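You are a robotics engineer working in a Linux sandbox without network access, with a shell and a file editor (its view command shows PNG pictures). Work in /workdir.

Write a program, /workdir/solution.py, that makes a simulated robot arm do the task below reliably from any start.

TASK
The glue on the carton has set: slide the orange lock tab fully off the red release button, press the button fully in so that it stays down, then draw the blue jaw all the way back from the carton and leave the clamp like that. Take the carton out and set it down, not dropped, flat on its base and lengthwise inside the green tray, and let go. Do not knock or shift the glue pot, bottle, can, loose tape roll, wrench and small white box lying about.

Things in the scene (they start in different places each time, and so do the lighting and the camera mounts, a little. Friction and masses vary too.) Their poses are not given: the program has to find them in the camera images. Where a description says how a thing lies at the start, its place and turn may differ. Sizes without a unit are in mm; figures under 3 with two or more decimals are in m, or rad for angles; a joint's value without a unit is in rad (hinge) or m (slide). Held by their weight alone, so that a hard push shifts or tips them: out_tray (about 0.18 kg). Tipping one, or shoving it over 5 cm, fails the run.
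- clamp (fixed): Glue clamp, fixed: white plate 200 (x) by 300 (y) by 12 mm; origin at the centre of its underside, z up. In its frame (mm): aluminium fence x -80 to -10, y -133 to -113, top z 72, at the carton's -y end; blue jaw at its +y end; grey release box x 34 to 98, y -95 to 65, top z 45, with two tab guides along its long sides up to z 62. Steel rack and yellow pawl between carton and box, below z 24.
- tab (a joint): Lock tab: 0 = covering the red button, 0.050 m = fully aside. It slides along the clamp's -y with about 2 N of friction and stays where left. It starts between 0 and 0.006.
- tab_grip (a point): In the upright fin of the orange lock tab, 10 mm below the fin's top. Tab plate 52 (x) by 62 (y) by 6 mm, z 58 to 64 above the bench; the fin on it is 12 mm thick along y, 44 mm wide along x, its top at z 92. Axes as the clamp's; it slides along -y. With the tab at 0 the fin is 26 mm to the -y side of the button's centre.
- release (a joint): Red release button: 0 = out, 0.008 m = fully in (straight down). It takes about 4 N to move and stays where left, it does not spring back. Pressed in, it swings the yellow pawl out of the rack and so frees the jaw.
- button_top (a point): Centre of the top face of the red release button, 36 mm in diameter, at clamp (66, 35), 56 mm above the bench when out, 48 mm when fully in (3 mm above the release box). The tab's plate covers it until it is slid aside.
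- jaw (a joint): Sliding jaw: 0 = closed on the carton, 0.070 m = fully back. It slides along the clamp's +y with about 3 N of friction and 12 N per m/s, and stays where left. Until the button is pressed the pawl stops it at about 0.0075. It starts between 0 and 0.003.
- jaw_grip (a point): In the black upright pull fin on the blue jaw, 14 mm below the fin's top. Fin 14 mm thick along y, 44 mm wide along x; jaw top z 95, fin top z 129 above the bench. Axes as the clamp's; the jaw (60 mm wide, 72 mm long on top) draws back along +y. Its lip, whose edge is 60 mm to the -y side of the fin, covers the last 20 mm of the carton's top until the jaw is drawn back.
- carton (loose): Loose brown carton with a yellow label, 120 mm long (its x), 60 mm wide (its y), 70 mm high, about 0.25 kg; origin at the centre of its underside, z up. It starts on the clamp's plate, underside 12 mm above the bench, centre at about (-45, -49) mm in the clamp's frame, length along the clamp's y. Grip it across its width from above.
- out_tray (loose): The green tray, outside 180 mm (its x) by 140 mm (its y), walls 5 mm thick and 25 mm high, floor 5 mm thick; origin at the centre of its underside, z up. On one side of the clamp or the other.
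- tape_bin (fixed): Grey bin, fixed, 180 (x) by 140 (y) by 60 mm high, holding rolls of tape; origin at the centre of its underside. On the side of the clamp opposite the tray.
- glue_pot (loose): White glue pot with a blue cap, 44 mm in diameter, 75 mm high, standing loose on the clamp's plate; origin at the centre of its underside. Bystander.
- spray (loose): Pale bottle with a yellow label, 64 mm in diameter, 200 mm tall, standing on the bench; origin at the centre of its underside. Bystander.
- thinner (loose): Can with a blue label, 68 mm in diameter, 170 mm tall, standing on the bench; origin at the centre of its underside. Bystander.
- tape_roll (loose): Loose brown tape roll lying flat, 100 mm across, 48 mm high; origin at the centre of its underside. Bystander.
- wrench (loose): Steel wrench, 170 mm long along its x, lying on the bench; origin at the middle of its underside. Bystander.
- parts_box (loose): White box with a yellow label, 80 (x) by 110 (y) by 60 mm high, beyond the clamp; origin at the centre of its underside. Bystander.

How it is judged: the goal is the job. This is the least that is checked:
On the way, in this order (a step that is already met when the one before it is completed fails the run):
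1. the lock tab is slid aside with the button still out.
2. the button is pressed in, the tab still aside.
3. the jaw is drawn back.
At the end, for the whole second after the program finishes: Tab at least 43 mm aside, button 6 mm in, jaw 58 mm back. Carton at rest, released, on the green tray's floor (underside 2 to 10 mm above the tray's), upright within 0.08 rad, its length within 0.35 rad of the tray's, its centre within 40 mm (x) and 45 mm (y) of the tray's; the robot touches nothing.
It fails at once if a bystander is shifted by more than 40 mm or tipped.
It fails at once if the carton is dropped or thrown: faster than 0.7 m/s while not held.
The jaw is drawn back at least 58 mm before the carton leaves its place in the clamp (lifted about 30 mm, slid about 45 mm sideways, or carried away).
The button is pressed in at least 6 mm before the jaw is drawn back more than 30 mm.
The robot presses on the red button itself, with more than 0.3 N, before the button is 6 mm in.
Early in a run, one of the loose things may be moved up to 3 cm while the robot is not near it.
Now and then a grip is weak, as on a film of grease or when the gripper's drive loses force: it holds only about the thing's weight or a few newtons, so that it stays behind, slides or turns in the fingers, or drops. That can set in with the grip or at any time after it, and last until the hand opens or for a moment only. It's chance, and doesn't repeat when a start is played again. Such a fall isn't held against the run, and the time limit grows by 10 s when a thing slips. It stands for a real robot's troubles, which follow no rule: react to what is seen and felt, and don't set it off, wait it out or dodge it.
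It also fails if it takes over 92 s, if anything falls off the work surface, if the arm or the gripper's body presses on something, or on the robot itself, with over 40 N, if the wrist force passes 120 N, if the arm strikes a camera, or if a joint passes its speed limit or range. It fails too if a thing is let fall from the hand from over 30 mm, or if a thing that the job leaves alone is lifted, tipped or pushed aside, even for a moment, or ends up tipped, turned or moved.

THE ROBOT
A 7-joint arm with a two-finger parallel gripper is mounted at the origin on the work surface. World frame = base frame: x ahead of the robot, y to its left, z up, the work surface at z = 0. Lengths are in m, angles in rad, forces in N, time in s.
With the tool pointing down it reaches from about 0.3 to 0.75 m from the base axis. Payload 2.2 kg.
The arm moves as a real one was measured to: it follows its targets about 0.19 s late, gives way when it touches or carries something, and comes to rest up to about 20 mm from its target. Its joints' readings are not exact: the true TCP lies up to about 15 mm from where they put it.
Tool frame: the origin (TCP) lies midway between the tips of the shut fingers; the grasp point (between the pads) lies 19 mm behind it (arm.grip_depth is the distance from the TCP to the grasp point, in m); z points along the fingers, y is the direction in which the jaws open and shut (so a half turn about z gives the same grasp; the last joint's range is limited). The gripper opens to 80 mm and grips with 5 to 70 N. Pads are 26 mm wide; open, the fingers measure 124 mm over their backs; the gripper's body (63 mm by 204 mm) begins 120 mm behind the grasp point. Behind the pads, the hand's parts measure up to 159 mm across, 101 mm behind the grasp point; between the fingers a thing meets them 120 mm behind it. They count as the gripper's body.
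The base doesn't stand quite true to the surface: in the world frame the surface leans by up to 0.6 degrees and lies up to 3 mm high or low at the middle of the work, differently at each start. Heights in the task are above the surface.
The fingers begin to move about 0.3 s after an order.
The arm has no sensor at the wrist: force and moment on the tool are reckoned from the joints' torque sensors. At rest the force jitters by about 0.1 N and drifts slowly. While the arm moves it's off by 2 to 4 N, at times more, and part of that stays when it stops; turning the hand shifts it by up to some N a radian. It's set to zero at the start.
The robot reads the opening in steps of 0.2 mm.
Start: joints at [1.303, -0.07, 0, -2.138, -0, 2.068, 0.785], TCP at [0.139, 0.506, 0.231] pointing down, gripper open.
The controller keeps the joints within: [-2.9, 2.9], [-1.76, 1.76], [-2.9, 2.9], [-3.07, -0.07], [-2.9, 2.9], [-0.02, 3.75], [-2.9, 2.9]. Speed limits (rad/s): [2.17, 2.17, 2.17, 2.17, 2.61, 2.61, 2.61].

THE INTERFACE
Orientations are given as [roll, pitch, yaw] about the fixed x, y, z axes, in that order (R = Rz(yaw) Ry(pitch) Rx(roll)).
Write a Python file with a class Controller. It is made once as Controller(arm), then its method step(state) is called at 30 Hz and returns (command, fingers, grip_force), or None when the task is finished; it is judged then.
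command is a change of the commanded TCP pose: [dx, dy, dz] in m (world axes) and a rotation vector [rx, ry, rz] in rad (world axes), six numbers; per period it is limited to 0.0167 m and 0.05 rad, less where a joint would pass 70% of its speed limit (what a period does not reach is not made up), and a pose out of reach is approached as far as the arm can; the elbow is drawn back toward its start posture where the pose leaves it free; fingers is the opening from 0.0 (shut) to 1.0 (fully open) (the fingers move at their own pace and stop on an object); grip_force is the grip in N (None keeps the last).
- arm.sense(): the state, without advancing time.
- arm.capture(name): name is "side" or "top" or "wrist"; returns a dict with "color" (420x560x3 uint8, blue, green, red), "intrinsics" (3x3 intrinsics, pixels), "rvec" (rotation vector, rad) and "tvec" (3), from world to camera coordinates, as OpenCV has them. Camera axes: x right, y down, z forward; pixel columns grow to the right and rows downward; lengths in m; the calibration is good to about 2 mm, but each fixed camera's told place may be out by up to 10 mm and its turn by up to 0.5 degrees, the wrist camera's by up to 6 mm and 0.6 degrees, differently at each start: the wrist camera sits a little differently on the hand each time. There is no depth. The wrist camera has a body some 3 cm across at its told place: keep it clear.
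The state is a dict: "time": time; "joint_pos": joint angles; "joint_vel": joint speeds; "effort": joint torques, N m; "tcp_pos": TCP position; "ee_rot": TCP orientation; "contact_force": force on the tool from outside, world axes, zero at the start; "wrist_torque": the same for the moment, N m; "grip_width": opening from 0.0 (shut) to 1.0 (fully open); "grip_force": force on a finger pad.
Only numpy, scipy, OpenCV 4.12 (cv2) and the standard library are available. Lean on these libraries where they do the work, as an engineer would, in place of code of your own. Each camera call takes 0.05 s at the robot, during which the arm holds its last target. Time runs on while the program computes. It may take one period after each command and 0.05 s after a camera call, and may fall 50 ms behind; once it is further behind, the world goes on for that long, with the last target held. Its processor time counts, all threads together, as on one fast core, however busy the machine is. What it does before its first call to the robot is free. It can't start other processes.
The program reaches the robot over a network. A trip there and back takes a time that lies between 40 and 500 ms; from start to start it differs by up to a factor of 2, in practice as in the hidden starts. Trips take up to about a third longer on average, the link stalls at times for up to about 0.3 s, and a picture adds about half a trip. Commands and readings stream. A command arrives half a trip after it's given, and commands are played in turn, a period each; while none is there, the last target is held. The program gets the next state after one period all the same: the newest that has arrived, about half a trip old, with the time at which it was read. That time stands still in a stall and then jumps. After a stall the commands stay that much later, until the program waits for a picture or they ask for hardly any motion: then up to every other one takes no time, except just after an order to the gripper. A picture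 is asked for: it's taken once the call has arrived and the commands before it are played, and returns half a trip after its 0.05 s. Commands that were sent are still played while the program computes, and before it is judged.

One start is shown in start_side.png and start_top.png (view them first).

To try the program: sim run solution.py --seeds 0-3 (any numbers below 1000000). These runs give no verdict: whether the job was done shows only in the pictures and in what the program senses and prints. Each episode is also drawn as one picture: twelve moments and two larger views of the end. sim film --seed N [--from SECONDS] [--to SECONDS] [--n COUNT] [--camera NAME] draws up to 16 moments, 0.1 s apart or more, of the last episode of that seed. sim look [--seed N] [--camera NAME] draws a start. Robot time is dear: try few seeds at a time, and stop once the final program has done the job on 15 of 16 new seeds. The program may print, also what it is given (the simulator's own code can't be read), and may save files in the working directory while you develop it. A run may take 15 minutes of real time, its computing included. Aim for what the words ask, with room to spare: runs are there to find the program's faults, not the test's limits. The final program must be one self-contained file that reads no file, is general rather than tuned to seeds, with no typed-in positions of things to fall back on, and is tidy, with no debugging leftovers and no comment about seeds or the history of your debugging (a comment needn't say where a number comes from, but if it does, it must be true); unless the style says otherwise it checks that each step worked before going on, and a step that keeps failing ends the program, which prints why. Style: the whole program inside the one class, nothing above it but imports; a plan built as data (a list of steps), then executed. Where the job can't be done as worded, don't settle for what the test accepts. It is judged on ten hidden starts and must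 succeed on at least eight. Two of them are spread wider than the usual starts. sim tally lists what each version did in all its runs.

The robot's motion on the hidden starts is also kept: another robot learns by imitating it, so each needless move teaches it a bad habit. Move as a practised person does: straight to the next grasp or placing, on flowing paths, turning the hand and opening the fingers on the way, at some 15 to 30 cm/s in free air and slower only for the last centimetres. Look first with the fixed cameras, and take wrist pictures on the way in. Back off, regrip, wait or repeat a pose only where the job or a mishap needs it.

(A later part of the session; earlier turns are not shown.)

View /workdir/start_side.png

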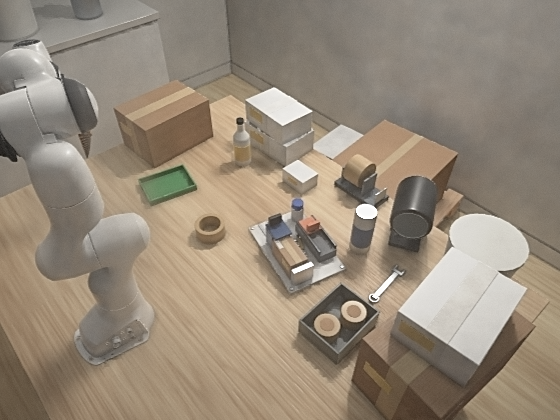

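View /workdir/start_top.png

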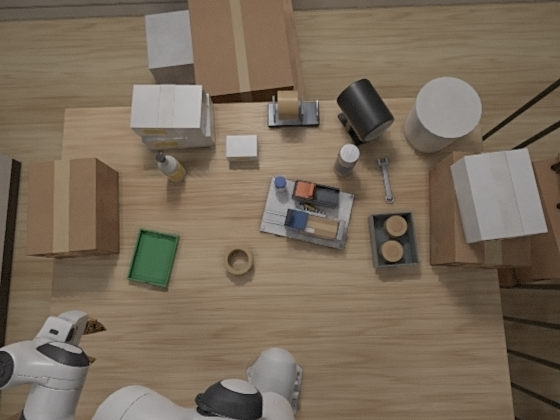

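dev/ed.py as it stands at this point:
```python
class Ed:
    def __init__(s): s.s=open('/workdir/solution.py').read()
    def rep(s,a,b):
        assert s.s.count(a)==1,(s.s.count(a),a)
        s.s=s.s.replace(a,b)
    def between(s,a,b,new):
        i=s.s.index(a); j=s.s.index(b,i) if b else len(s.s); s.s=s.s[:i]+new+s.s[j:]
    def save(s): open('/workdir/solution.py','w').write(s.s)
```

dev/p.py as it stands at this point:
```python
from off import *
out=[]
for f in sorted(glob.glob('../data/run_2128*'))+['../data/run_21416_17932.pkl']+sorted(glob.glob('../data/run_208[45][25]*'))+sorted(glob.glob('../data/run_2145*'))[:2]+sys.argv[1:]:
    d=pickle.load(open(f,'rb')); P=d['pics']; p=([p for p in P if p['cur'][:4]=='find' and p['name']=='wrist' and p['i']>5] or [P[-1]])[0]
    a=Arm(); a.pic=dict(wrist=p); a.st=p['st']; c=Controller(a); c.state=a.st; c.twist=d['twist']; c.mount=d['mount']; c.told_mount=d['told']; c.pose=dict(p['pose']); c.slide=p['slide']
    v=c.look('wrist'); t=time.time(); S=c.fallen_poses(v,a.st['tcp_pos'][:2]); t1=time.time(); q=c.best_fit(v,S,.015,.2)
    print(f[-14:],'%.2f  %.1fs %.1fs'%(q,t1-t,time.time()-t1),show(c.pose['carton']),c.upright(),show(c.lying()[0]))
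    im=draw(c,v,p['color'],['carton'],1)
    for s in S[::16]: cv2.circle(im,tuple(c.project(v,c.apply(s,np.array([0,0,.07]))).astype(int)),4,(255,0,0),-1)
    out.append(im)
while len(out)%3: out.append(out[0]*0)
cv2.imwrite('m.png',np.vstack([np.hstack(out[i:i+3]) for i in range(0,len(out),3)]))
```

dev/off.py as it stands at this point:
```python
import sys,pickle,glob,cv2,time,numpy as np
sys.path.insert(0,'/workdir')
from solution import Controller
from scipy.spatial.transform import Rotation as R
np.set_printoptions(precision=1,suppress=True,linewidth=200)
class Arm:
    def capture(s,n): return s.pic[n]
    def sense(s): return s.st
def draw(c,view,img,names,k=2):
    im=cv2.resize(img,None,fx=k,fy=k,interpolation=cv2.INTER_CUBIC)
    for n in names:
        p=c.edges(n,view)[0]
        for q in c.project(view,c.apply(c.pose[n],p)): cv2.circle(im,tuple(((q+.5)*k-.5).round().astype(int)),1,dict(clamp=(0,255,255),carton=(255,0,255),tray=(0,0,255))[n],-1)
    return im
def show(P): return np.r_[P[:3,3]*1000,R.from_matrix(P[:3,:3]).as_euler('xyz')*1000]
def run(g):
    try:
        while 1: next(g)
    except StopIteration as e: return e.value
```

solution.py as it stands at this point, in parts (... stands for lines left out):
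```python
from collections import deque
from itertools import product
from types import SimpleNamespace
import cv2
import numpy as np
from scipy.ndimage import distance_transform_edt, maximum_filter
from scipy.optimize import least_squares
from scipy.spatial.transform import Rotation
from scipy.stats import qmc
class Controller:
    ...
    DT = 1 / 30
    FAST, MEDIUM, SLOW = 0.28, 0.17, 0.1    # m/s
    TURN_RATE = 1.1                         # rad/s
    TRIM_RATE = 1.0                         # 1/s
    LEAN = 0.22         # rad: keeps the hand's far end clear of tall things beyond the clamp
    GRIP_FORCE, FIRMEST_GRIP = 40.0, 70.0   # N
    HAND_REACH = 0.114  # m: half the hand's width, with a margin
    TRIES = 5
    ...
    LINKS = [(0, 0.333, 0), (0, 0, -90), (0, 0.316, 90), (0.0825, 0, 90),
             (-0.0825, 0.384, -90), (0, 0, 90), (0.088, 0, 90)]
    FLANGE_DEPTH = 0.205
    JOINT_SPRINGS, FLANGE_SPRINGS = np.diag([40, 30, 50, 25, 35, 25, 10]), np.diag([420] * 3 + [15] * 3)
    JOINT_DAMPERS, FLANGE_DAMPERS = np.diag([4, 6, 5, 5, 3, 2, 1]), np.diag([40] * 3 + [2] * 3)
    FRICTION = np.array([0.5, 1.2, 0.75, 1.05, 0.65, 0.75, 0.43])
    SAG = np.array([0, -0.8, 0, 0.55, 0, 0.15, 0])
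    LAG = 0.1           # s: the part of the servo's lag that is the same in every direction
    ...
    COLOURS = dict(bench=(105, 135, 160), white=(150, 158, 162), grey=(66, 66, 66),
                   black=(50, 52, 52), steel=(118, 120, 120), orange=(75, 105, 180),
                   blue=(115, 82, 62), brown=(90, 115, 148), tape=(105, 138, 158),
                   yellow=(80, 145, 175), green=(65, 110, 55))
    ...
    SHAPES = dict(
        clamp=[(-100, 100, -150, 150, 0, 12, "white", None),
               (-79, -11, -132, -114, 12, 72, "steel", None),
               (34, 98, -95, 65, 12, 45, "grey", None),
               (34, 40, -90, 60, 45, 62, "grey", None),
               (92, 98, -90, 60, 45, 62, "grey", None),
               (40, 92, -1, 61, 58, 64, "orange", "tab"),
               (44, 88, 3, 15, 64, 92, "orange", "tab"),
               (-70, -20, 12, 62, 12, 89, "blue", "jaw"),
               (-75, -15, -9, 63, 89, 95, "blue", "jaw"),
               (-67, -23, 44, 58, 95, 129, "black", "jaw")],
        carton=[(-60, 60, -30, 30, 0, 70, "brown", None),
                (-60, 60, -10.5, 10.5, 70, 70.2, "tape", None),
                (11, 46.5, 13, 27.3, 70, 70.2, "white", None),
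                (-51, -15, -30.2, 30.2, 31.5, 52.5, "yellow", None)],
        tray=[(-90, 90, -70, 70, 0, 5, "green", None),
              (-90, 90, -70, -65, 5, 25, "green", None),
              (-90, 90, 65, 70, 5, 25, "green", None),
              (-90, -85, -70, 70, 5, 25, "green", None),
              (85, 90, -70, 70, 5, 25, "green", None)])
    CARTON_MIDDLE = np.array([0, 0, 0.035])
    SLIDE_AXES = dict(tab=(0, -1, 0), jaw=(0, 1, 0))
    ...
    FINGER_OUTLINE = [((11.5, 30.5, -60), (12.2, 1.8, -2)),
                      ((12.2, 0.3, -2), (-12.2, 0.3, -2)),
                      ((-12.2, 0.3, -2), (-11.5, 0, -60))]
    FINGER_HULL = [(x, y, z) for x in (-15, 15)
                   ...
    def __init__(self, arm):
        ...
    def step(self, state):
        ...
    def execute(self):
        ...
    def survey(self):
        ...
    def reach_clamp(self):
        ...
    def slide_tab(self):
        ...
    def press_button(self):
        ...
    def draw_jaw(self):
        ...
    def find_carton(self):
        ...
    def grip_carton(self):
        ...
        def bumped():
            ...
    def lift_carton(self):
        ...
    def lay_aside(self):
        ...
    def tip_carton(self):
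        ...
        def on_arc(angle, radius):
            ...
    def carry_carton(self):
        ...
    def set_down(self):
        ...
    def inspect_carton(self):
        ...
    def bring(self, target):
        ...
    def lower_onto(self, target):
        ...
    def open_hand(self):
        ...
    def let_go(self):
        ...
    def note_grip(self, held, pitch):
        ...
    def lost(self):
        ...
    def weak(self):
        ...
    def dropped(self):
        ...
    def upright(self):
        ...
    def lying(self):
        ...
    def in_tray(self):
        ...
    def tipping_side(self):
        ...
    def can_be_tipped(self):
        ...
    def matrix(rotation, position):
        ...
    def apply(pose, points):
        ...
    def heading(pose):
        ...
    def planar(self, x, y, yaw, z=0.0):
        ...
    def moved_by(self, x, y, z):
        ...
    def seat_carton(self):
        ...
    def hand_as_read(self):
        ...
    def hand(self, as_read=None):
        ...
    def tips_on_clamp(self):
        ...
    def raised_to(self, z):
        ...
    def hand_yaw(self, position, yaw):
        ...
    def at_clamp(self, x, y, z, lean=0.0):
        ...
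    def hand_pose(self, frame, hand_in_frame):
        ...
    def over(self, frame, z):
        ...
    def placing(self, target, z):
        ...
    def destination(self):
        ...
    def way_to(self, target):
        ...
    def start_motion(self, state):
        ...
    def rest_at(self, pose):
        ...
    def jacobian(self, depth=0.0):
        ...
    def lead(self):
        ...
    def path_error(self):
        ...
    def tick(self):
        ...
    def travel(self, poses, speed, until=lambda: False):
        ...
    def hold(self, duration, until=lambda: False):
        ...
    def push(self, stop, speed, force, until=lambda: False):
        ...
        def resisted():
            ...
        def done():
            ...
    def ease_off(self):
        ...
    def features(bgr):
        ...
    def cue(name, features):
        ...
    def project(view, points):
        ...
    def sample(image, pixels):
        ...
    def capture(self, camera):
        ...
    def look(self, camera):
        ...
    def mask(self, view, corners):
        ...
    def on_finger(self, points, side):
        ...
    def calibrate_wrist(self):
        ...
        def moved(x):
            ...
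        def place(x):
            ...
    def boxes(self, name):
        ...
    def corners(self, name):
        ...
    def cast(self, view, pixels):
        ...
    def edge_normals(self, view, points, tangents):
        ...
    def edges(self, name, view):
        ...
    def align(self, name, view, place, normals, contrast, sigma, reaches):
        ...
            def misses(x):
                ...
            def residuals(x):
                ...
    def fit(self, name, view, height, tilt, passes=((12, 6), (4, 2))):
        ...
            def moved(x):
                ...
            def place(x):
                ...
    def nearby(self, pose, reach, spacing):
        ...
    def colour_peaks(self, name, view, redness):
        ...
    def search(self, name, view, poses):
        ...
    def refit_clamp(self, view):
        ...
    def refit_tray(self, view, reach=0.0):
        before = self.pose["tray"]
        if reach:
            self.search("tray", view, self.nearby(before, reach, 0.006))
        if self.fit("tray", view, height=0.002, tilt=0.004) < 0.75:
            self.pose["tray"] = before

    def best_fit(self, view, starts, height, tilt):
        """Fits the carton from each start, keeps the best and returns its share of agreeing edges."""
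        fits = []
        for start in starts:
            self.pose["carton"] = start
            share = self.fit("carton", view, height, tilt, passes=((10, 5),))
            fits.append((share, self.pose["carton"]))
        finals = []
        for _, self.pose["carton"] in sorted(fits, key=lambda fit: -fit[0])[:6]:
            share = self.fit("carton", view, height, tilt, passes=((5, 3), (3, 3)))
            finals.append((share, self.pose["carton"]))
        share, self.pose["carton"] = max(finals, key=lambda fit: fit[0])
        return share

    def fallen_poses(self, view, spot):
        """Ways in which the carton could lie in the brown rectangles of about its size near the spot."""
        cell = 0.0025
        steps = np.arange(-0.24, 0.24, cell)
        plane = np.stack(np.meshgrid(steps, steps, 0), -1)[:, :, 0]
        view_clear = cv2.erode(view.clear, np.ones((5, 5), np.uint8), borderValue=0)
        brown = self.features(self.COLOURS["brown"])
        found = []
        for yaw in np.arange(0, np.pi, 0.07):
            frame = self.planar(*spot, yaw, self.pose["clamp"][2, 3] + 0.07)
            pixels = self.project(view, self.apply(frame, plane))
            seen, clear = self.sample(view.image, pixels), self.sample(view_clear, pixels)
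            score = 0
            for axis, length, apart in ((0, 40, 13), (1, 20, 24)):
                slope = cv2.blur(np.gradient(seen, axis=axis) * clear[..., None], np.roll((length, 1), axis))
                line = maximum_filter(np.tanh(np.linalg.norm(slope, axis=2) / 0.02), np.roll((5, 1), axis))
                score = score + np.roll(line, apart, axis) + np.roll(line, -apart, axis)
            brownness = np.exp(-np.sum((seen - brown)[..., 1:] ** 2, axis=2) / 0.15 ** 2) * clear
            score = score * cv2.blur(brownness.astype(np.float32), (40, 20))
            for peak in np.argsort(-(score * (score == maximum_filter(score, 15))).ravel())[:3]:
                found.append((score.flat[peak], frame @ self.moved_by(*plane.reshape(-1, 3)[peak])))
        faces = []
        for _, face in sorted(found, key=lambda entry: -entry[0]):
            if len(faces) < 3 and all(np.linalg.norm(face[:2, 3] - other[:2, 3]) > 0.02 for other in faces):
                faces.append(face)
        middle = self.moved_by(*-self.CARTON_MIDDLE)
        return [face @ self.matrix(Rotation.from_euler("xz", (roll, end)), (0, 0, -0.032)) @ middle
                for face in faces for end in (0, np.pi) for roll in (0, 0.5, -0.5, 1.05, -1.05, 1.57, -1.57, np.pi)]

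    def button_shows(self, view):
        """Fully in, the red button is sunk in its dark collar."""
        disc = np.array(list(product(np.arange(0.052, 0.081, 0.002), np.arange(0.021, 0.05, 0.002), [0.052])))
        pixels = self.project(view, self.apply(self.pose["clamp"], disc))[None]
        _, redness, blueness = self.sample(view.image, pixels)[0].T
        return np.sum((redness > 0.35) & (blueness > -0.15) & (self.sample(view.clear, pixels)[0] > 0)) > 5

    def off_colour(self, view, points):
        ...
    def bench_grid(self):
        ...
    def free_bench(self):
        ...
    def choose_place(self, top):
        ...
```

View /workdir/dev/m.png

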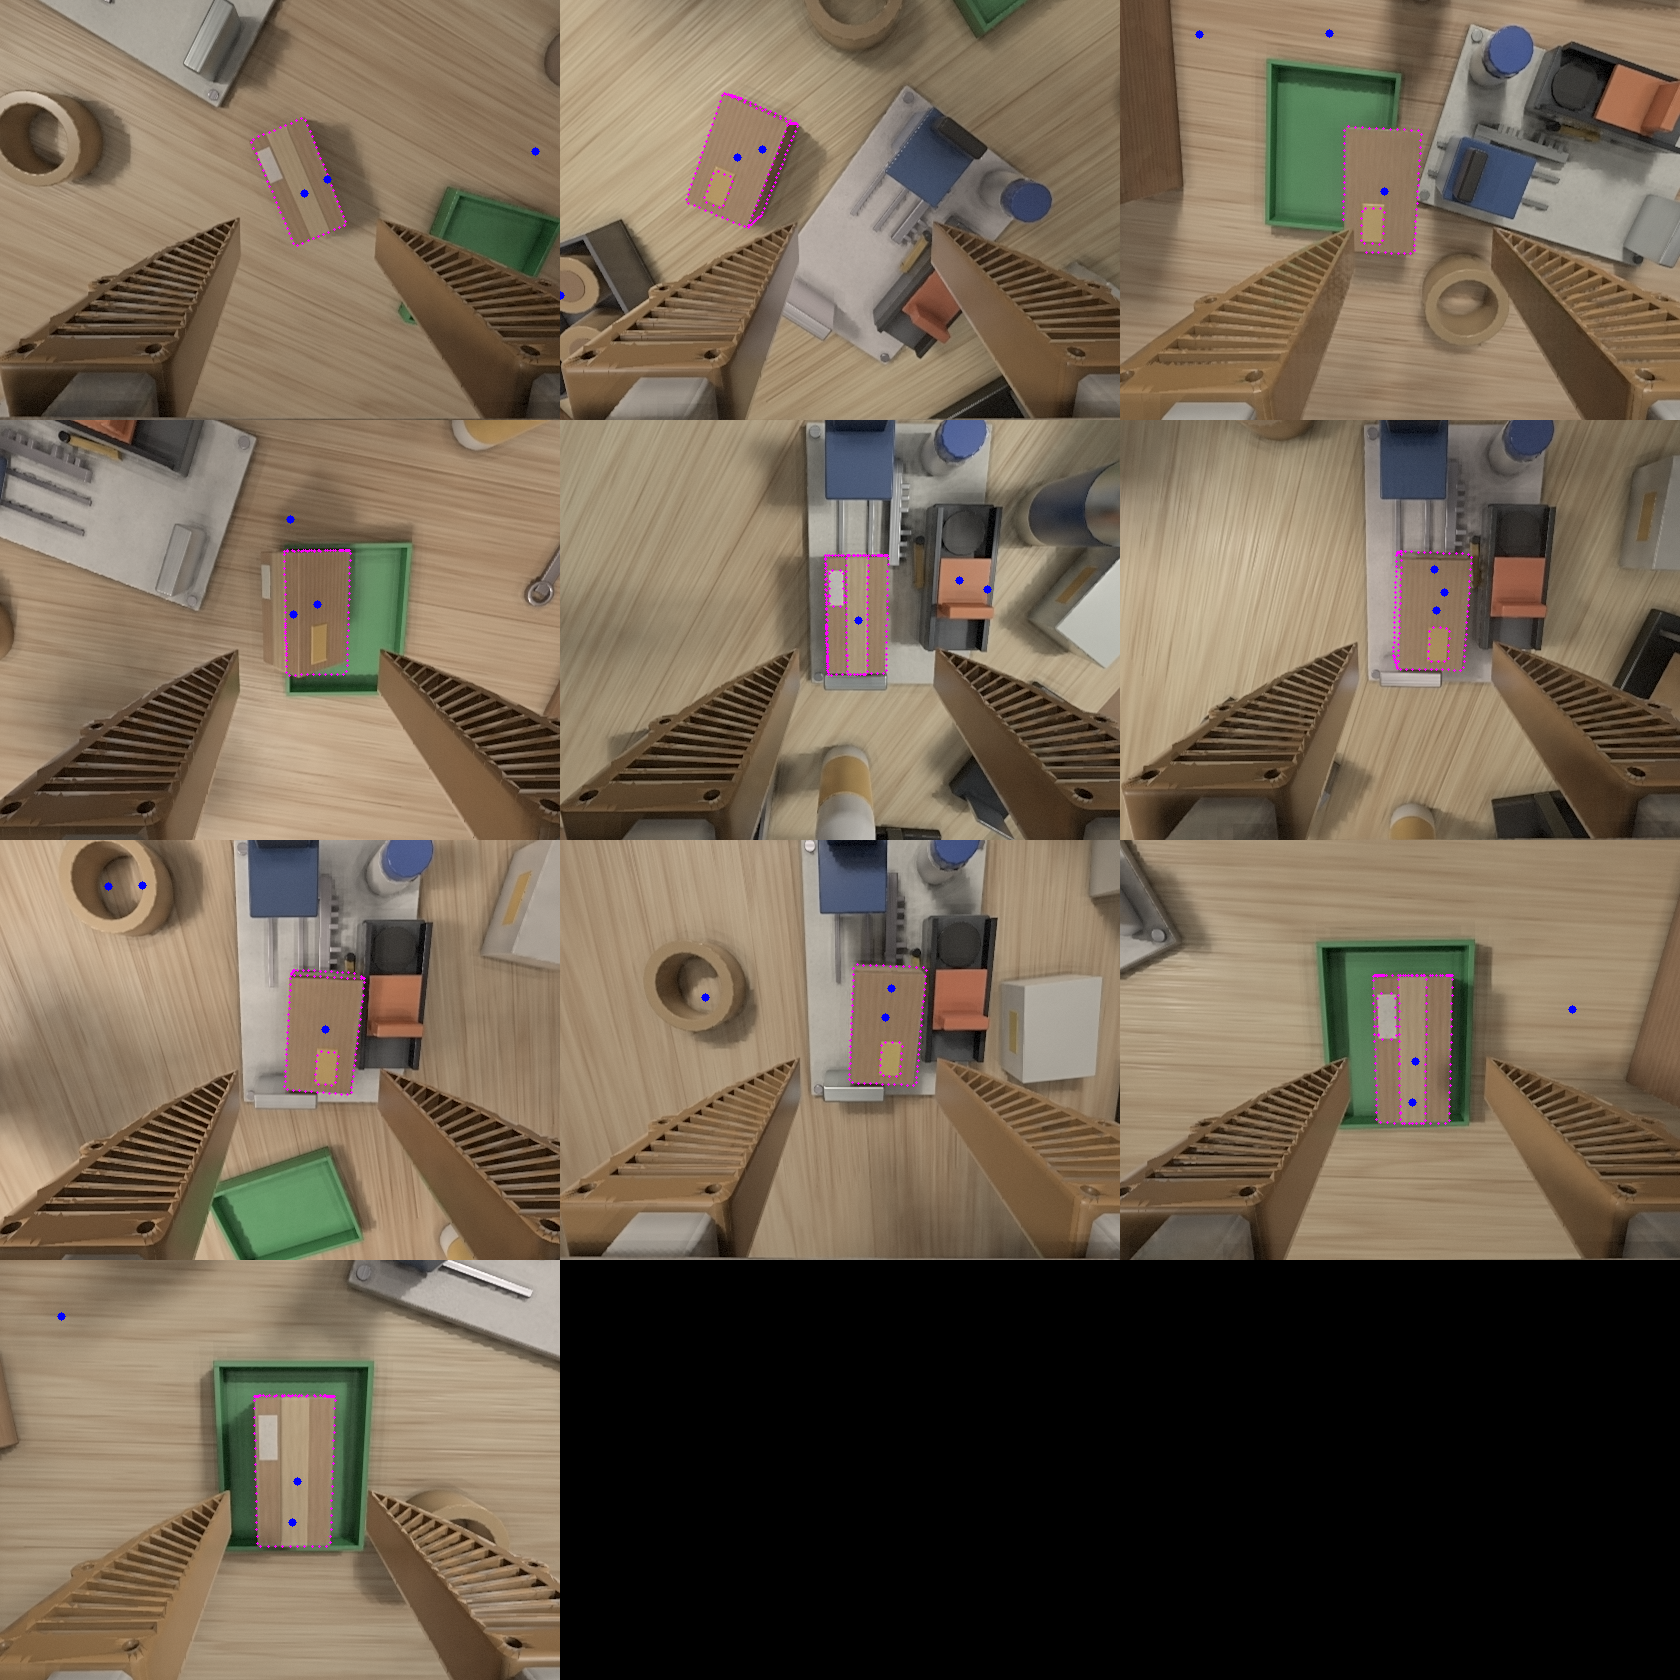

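```bash
cd /workdir/dev; python3 - <<'E'
from ed import Ed
e=Ed()
e.between('    def best_fit','    def fallen_poses','''    def best_fit(self, view, starts, height, tilt):
        """Fits the carton from each start and keeps the fit with the most edges for it, net of those against."""
        for passes in (((10, 5),), ((5, 3), (3, 3))):
            fits = []
            for start in starts:
                self.pose["carton"] = start
                share = self.fit("carton", view, height, tilt, passes)
                fits.append(((share - 0.5) * len(self.edges("carton", view)[0]), share, self.pose["carton"]))
            fits.sort(key=lambda fit: -fit[0])
            starts = [pose for *_, pose in fits[:5]]
        _, share, self.pose["carton"] = fits[0]
        return share

''')
e.between('        faces = []','    def button_shows','''        found.sort(key=lambda entry: -entry[0])
        faces = []
        for score, face in found:
            if score > 0.75 * found[0][0] and all(np.linalg.norm((face - other)[:2, 3]) > 0.02 for other in faces):
                faces.append(face)
        # Each face in turn is uppermost, level or propped up on something.
        poses = []
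        for face, end, roll in product(faces[:3], (0, np.pi), (0, 0.6, -0.6, 0.95, -0.95, 1.57, -1.57, np.pi)):
            turn = Rotation.from_euler("xz", (roll, end))
            quarter = np.round(roll / (np.pi / 2)) * np.pi / 2
            upper = self.CARTON_MIDDLE + (0, 0.03 * np.sin(quarter), 0.035 * np.cos(quarter))
            poses.append(face @ self.matrix(turn, -turn.apply(upper)))
        return poses

''')
e.save()
E
OMP_NUM_THREADS=1 python3 p.py
cat > q.py <<'E'
from off import *
d=pickle.load(open(glob.glob('../data/probe*')[0],'rb')); out=[]
for s in range(2,42):
    a=Arm(); a.st=d['st']; a.pic=dict(top=dict(d['top'],color=cv2.imread(f'../data/looktop_{s}.png')),wrist=dict(d['wrist'],color=cv2.imread(f'../data/lookwrist_{s}.png')))
    c=Controller(a); c.start_motion(a.st); c.state=a.st; r=run(c.survey()); c.choose_place(c.look('top')); T=c.pose['tray']
    c.pose['carton']=c.pose['carton']@c.matrix(R.from_euler('x',1.57),[0,0,0]); D=c.destination(); sp,room=c.free_bench()
    print(s,r,show(T)[:2],'shift %.0f'%(c.tray_shift*1000),'free',show(D)[:2],'%.0f'%(1000*room[np.argmin(np.linalg.norm(sp-D[:3,3],axis=1))]))
E
OMP_NUM_THREADS=1 python3 q.py
```

View /workdir/dev/m.png

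```text
1282_13830.pkl 0.81  1.0s 2.2s [ 438.9 -139.     0.5  -67.1   12.8  869.8] True [ 437.4 -137.2    0.4    0.     0.   869.8]
1283_13829.pkl 0.86  1.0s 1.6s [  462.8   -87.8    36.9 -1593.      2.   2066.9] False [ 432.1 -104.5    6.1    0.     0.  2066.9]
1285_13834.pkl 0.85  0.9s 1.9s [  457.3   274.7    62.7 -1419.7     5.9    79.4] False [454.  313.7  38.3 151.1   5.9  79.4]
1286_13832.pkl 0.88  0.8s 2.1s [ 476.8 -243.    38.  -881.4    3.6  189.2] False [ 468.1 -197.7   37.1  689.4    3.6  189.2]
1416_17932.pkl 0.94  0.9s 1.0s [ 613.   -46.4   18.3   69.7   32.5 2140.5] True [ 614.5  -44.2   18.2    0.     0.  2140.5]
20845_8801.pkl 0.81  0.9s 1.7s [  639.7   -69.2    61.2 -1542.7    -9.5  1850.6] False [ 606.1  -78.9   32.2    0.     0.  1850.6]
20852_8804.pkl 0.82  0.8s 2.0s [ 519.6   -6.8   56.6 1547.7   21.  1320. ] False [ 553.5  -15.5   27.4    0.     0.  1320. ]
20852_8806.pkl 0.79  1.0s 2.2s [  595.3    77.7    60.9  1576.1     5.8 -1691.8] False [  560.5    81.9    30.7     0.      0.  -1691.8]
1451_19336.pkl 0.97  0.9s 1.4s [ 383.2 -324.     9.3  -35.4   18.3   52.4] True [ 383.8 -322.7    9.3    0.     0.    52.4]
1453_19404.pkl 1.00  0.8s 1.2s [408.4 281.1  11.8  47.5  22.   32. ] True [409.2 279.5  11.7   0.    0.   32. ]
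2 None [527.3 279. ] shift -0 free [298. 350.] 141
3 None [446.6 315.2] shift -4 free [ 286. -286.] 137
4 None [393.5 249.5] shift -2 free [ 374. -134.] 141
5 None [ 463.6 -400.2] shift -0 free [ 350. -102.] 140
6 None [ 419.1 -254.6] shift 0 free [282. 382.] 136
7 None [504.4 348.5] shift 2 free [ 370. -206.] 141
8 None [369.3 363.2] shift 10 free [346. -70.] 140
9 None [ 397.7 -278.6] shift 2 free [334. -74.] 140
10 None [445.9 413.7] shift -2 free [386. -94.] 140
11 None [384.1 220.4] shift -0 free [ 342. -254.] 141
12 None [ 539.1 -243.2] shift -4 free [410. -14.] 140
13 None [ 366.1 -367.9] shift -0 free [ 314. -134.] 140
14 None [425.8 433.6] shift -10 free [ 298. -306.] 140
15 None [431.1 296.3] shift -0 free [250. 446.] 104
16 None [ 393.5 -435.5] shift 0 free [402. -70.] 140
17 None [362.5 260.6] shift -4 free [ 378. -114.] 140
18 None [587.  350.1] shift -0 free [338. 350.] 141
19 None [537.7 347.8] shift -0 free [298. 398.] 140
20 None [ 399.4 -371.6] shift 0 free [ 282. -190.] 116
21 None [ 370.9 -357. ] shift 0 free [ 290. -182.] 108
22 None [575.4 303.5] shift -0 free [ 414. -206.] 141
23 None [ 556.8 -333.6] shift -0 free [ 318. -226.] 140
24 None [ 384.  -292.2] shift -4 free [ 322. -118.] 100
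25 None [404.9 269.4] shift -0 free [350. -78.] 140
26 None [507.3 319.4] shift -0 free [ 398. -162.] 140
27 None [ 486.9 -460.3] shift -8 free [ 278. -302.] 130
28 None [ 511.9 -302.4] shift -0 free [ 278. -198.] 130
29 None [ 532.7 -280.5] shift -2 free [ 302. -162.] 141
30 None [ 401.  -334.8] shift -4 free [ 302. -158.] 100
31 None [ 557.  -364.8] shift -0 free [ 330. -238.] 141
32 None [467.2 395.2] shift -14 free [ 350. -130.] 140
33 None [459.9 399. ] shift 4 free [ 374. -102.] 140
34 None [475.7 325.2] shift -0 free [ 262. -226.] 114
35 None [468.  238.2] shift 0 free [ 278. -250.] 132
36 None [ 406.5 -401.9] shift 0 free [ 274. -202.] 123
37 None [ 408.2 -468.3] shift -10 free [ 294. -202.] 140
38 None [582.9 384.3] shift 0 free [ 438. -126.] 140
39 None [540.2 318.6] shift -0 free [294. 334.] 141
40 None [ 473.  -405.5] shift 0 free [286. 398.] 140
41 None [ 459.6 -374.6] shift -0 free [ 378. -162.] 141
```

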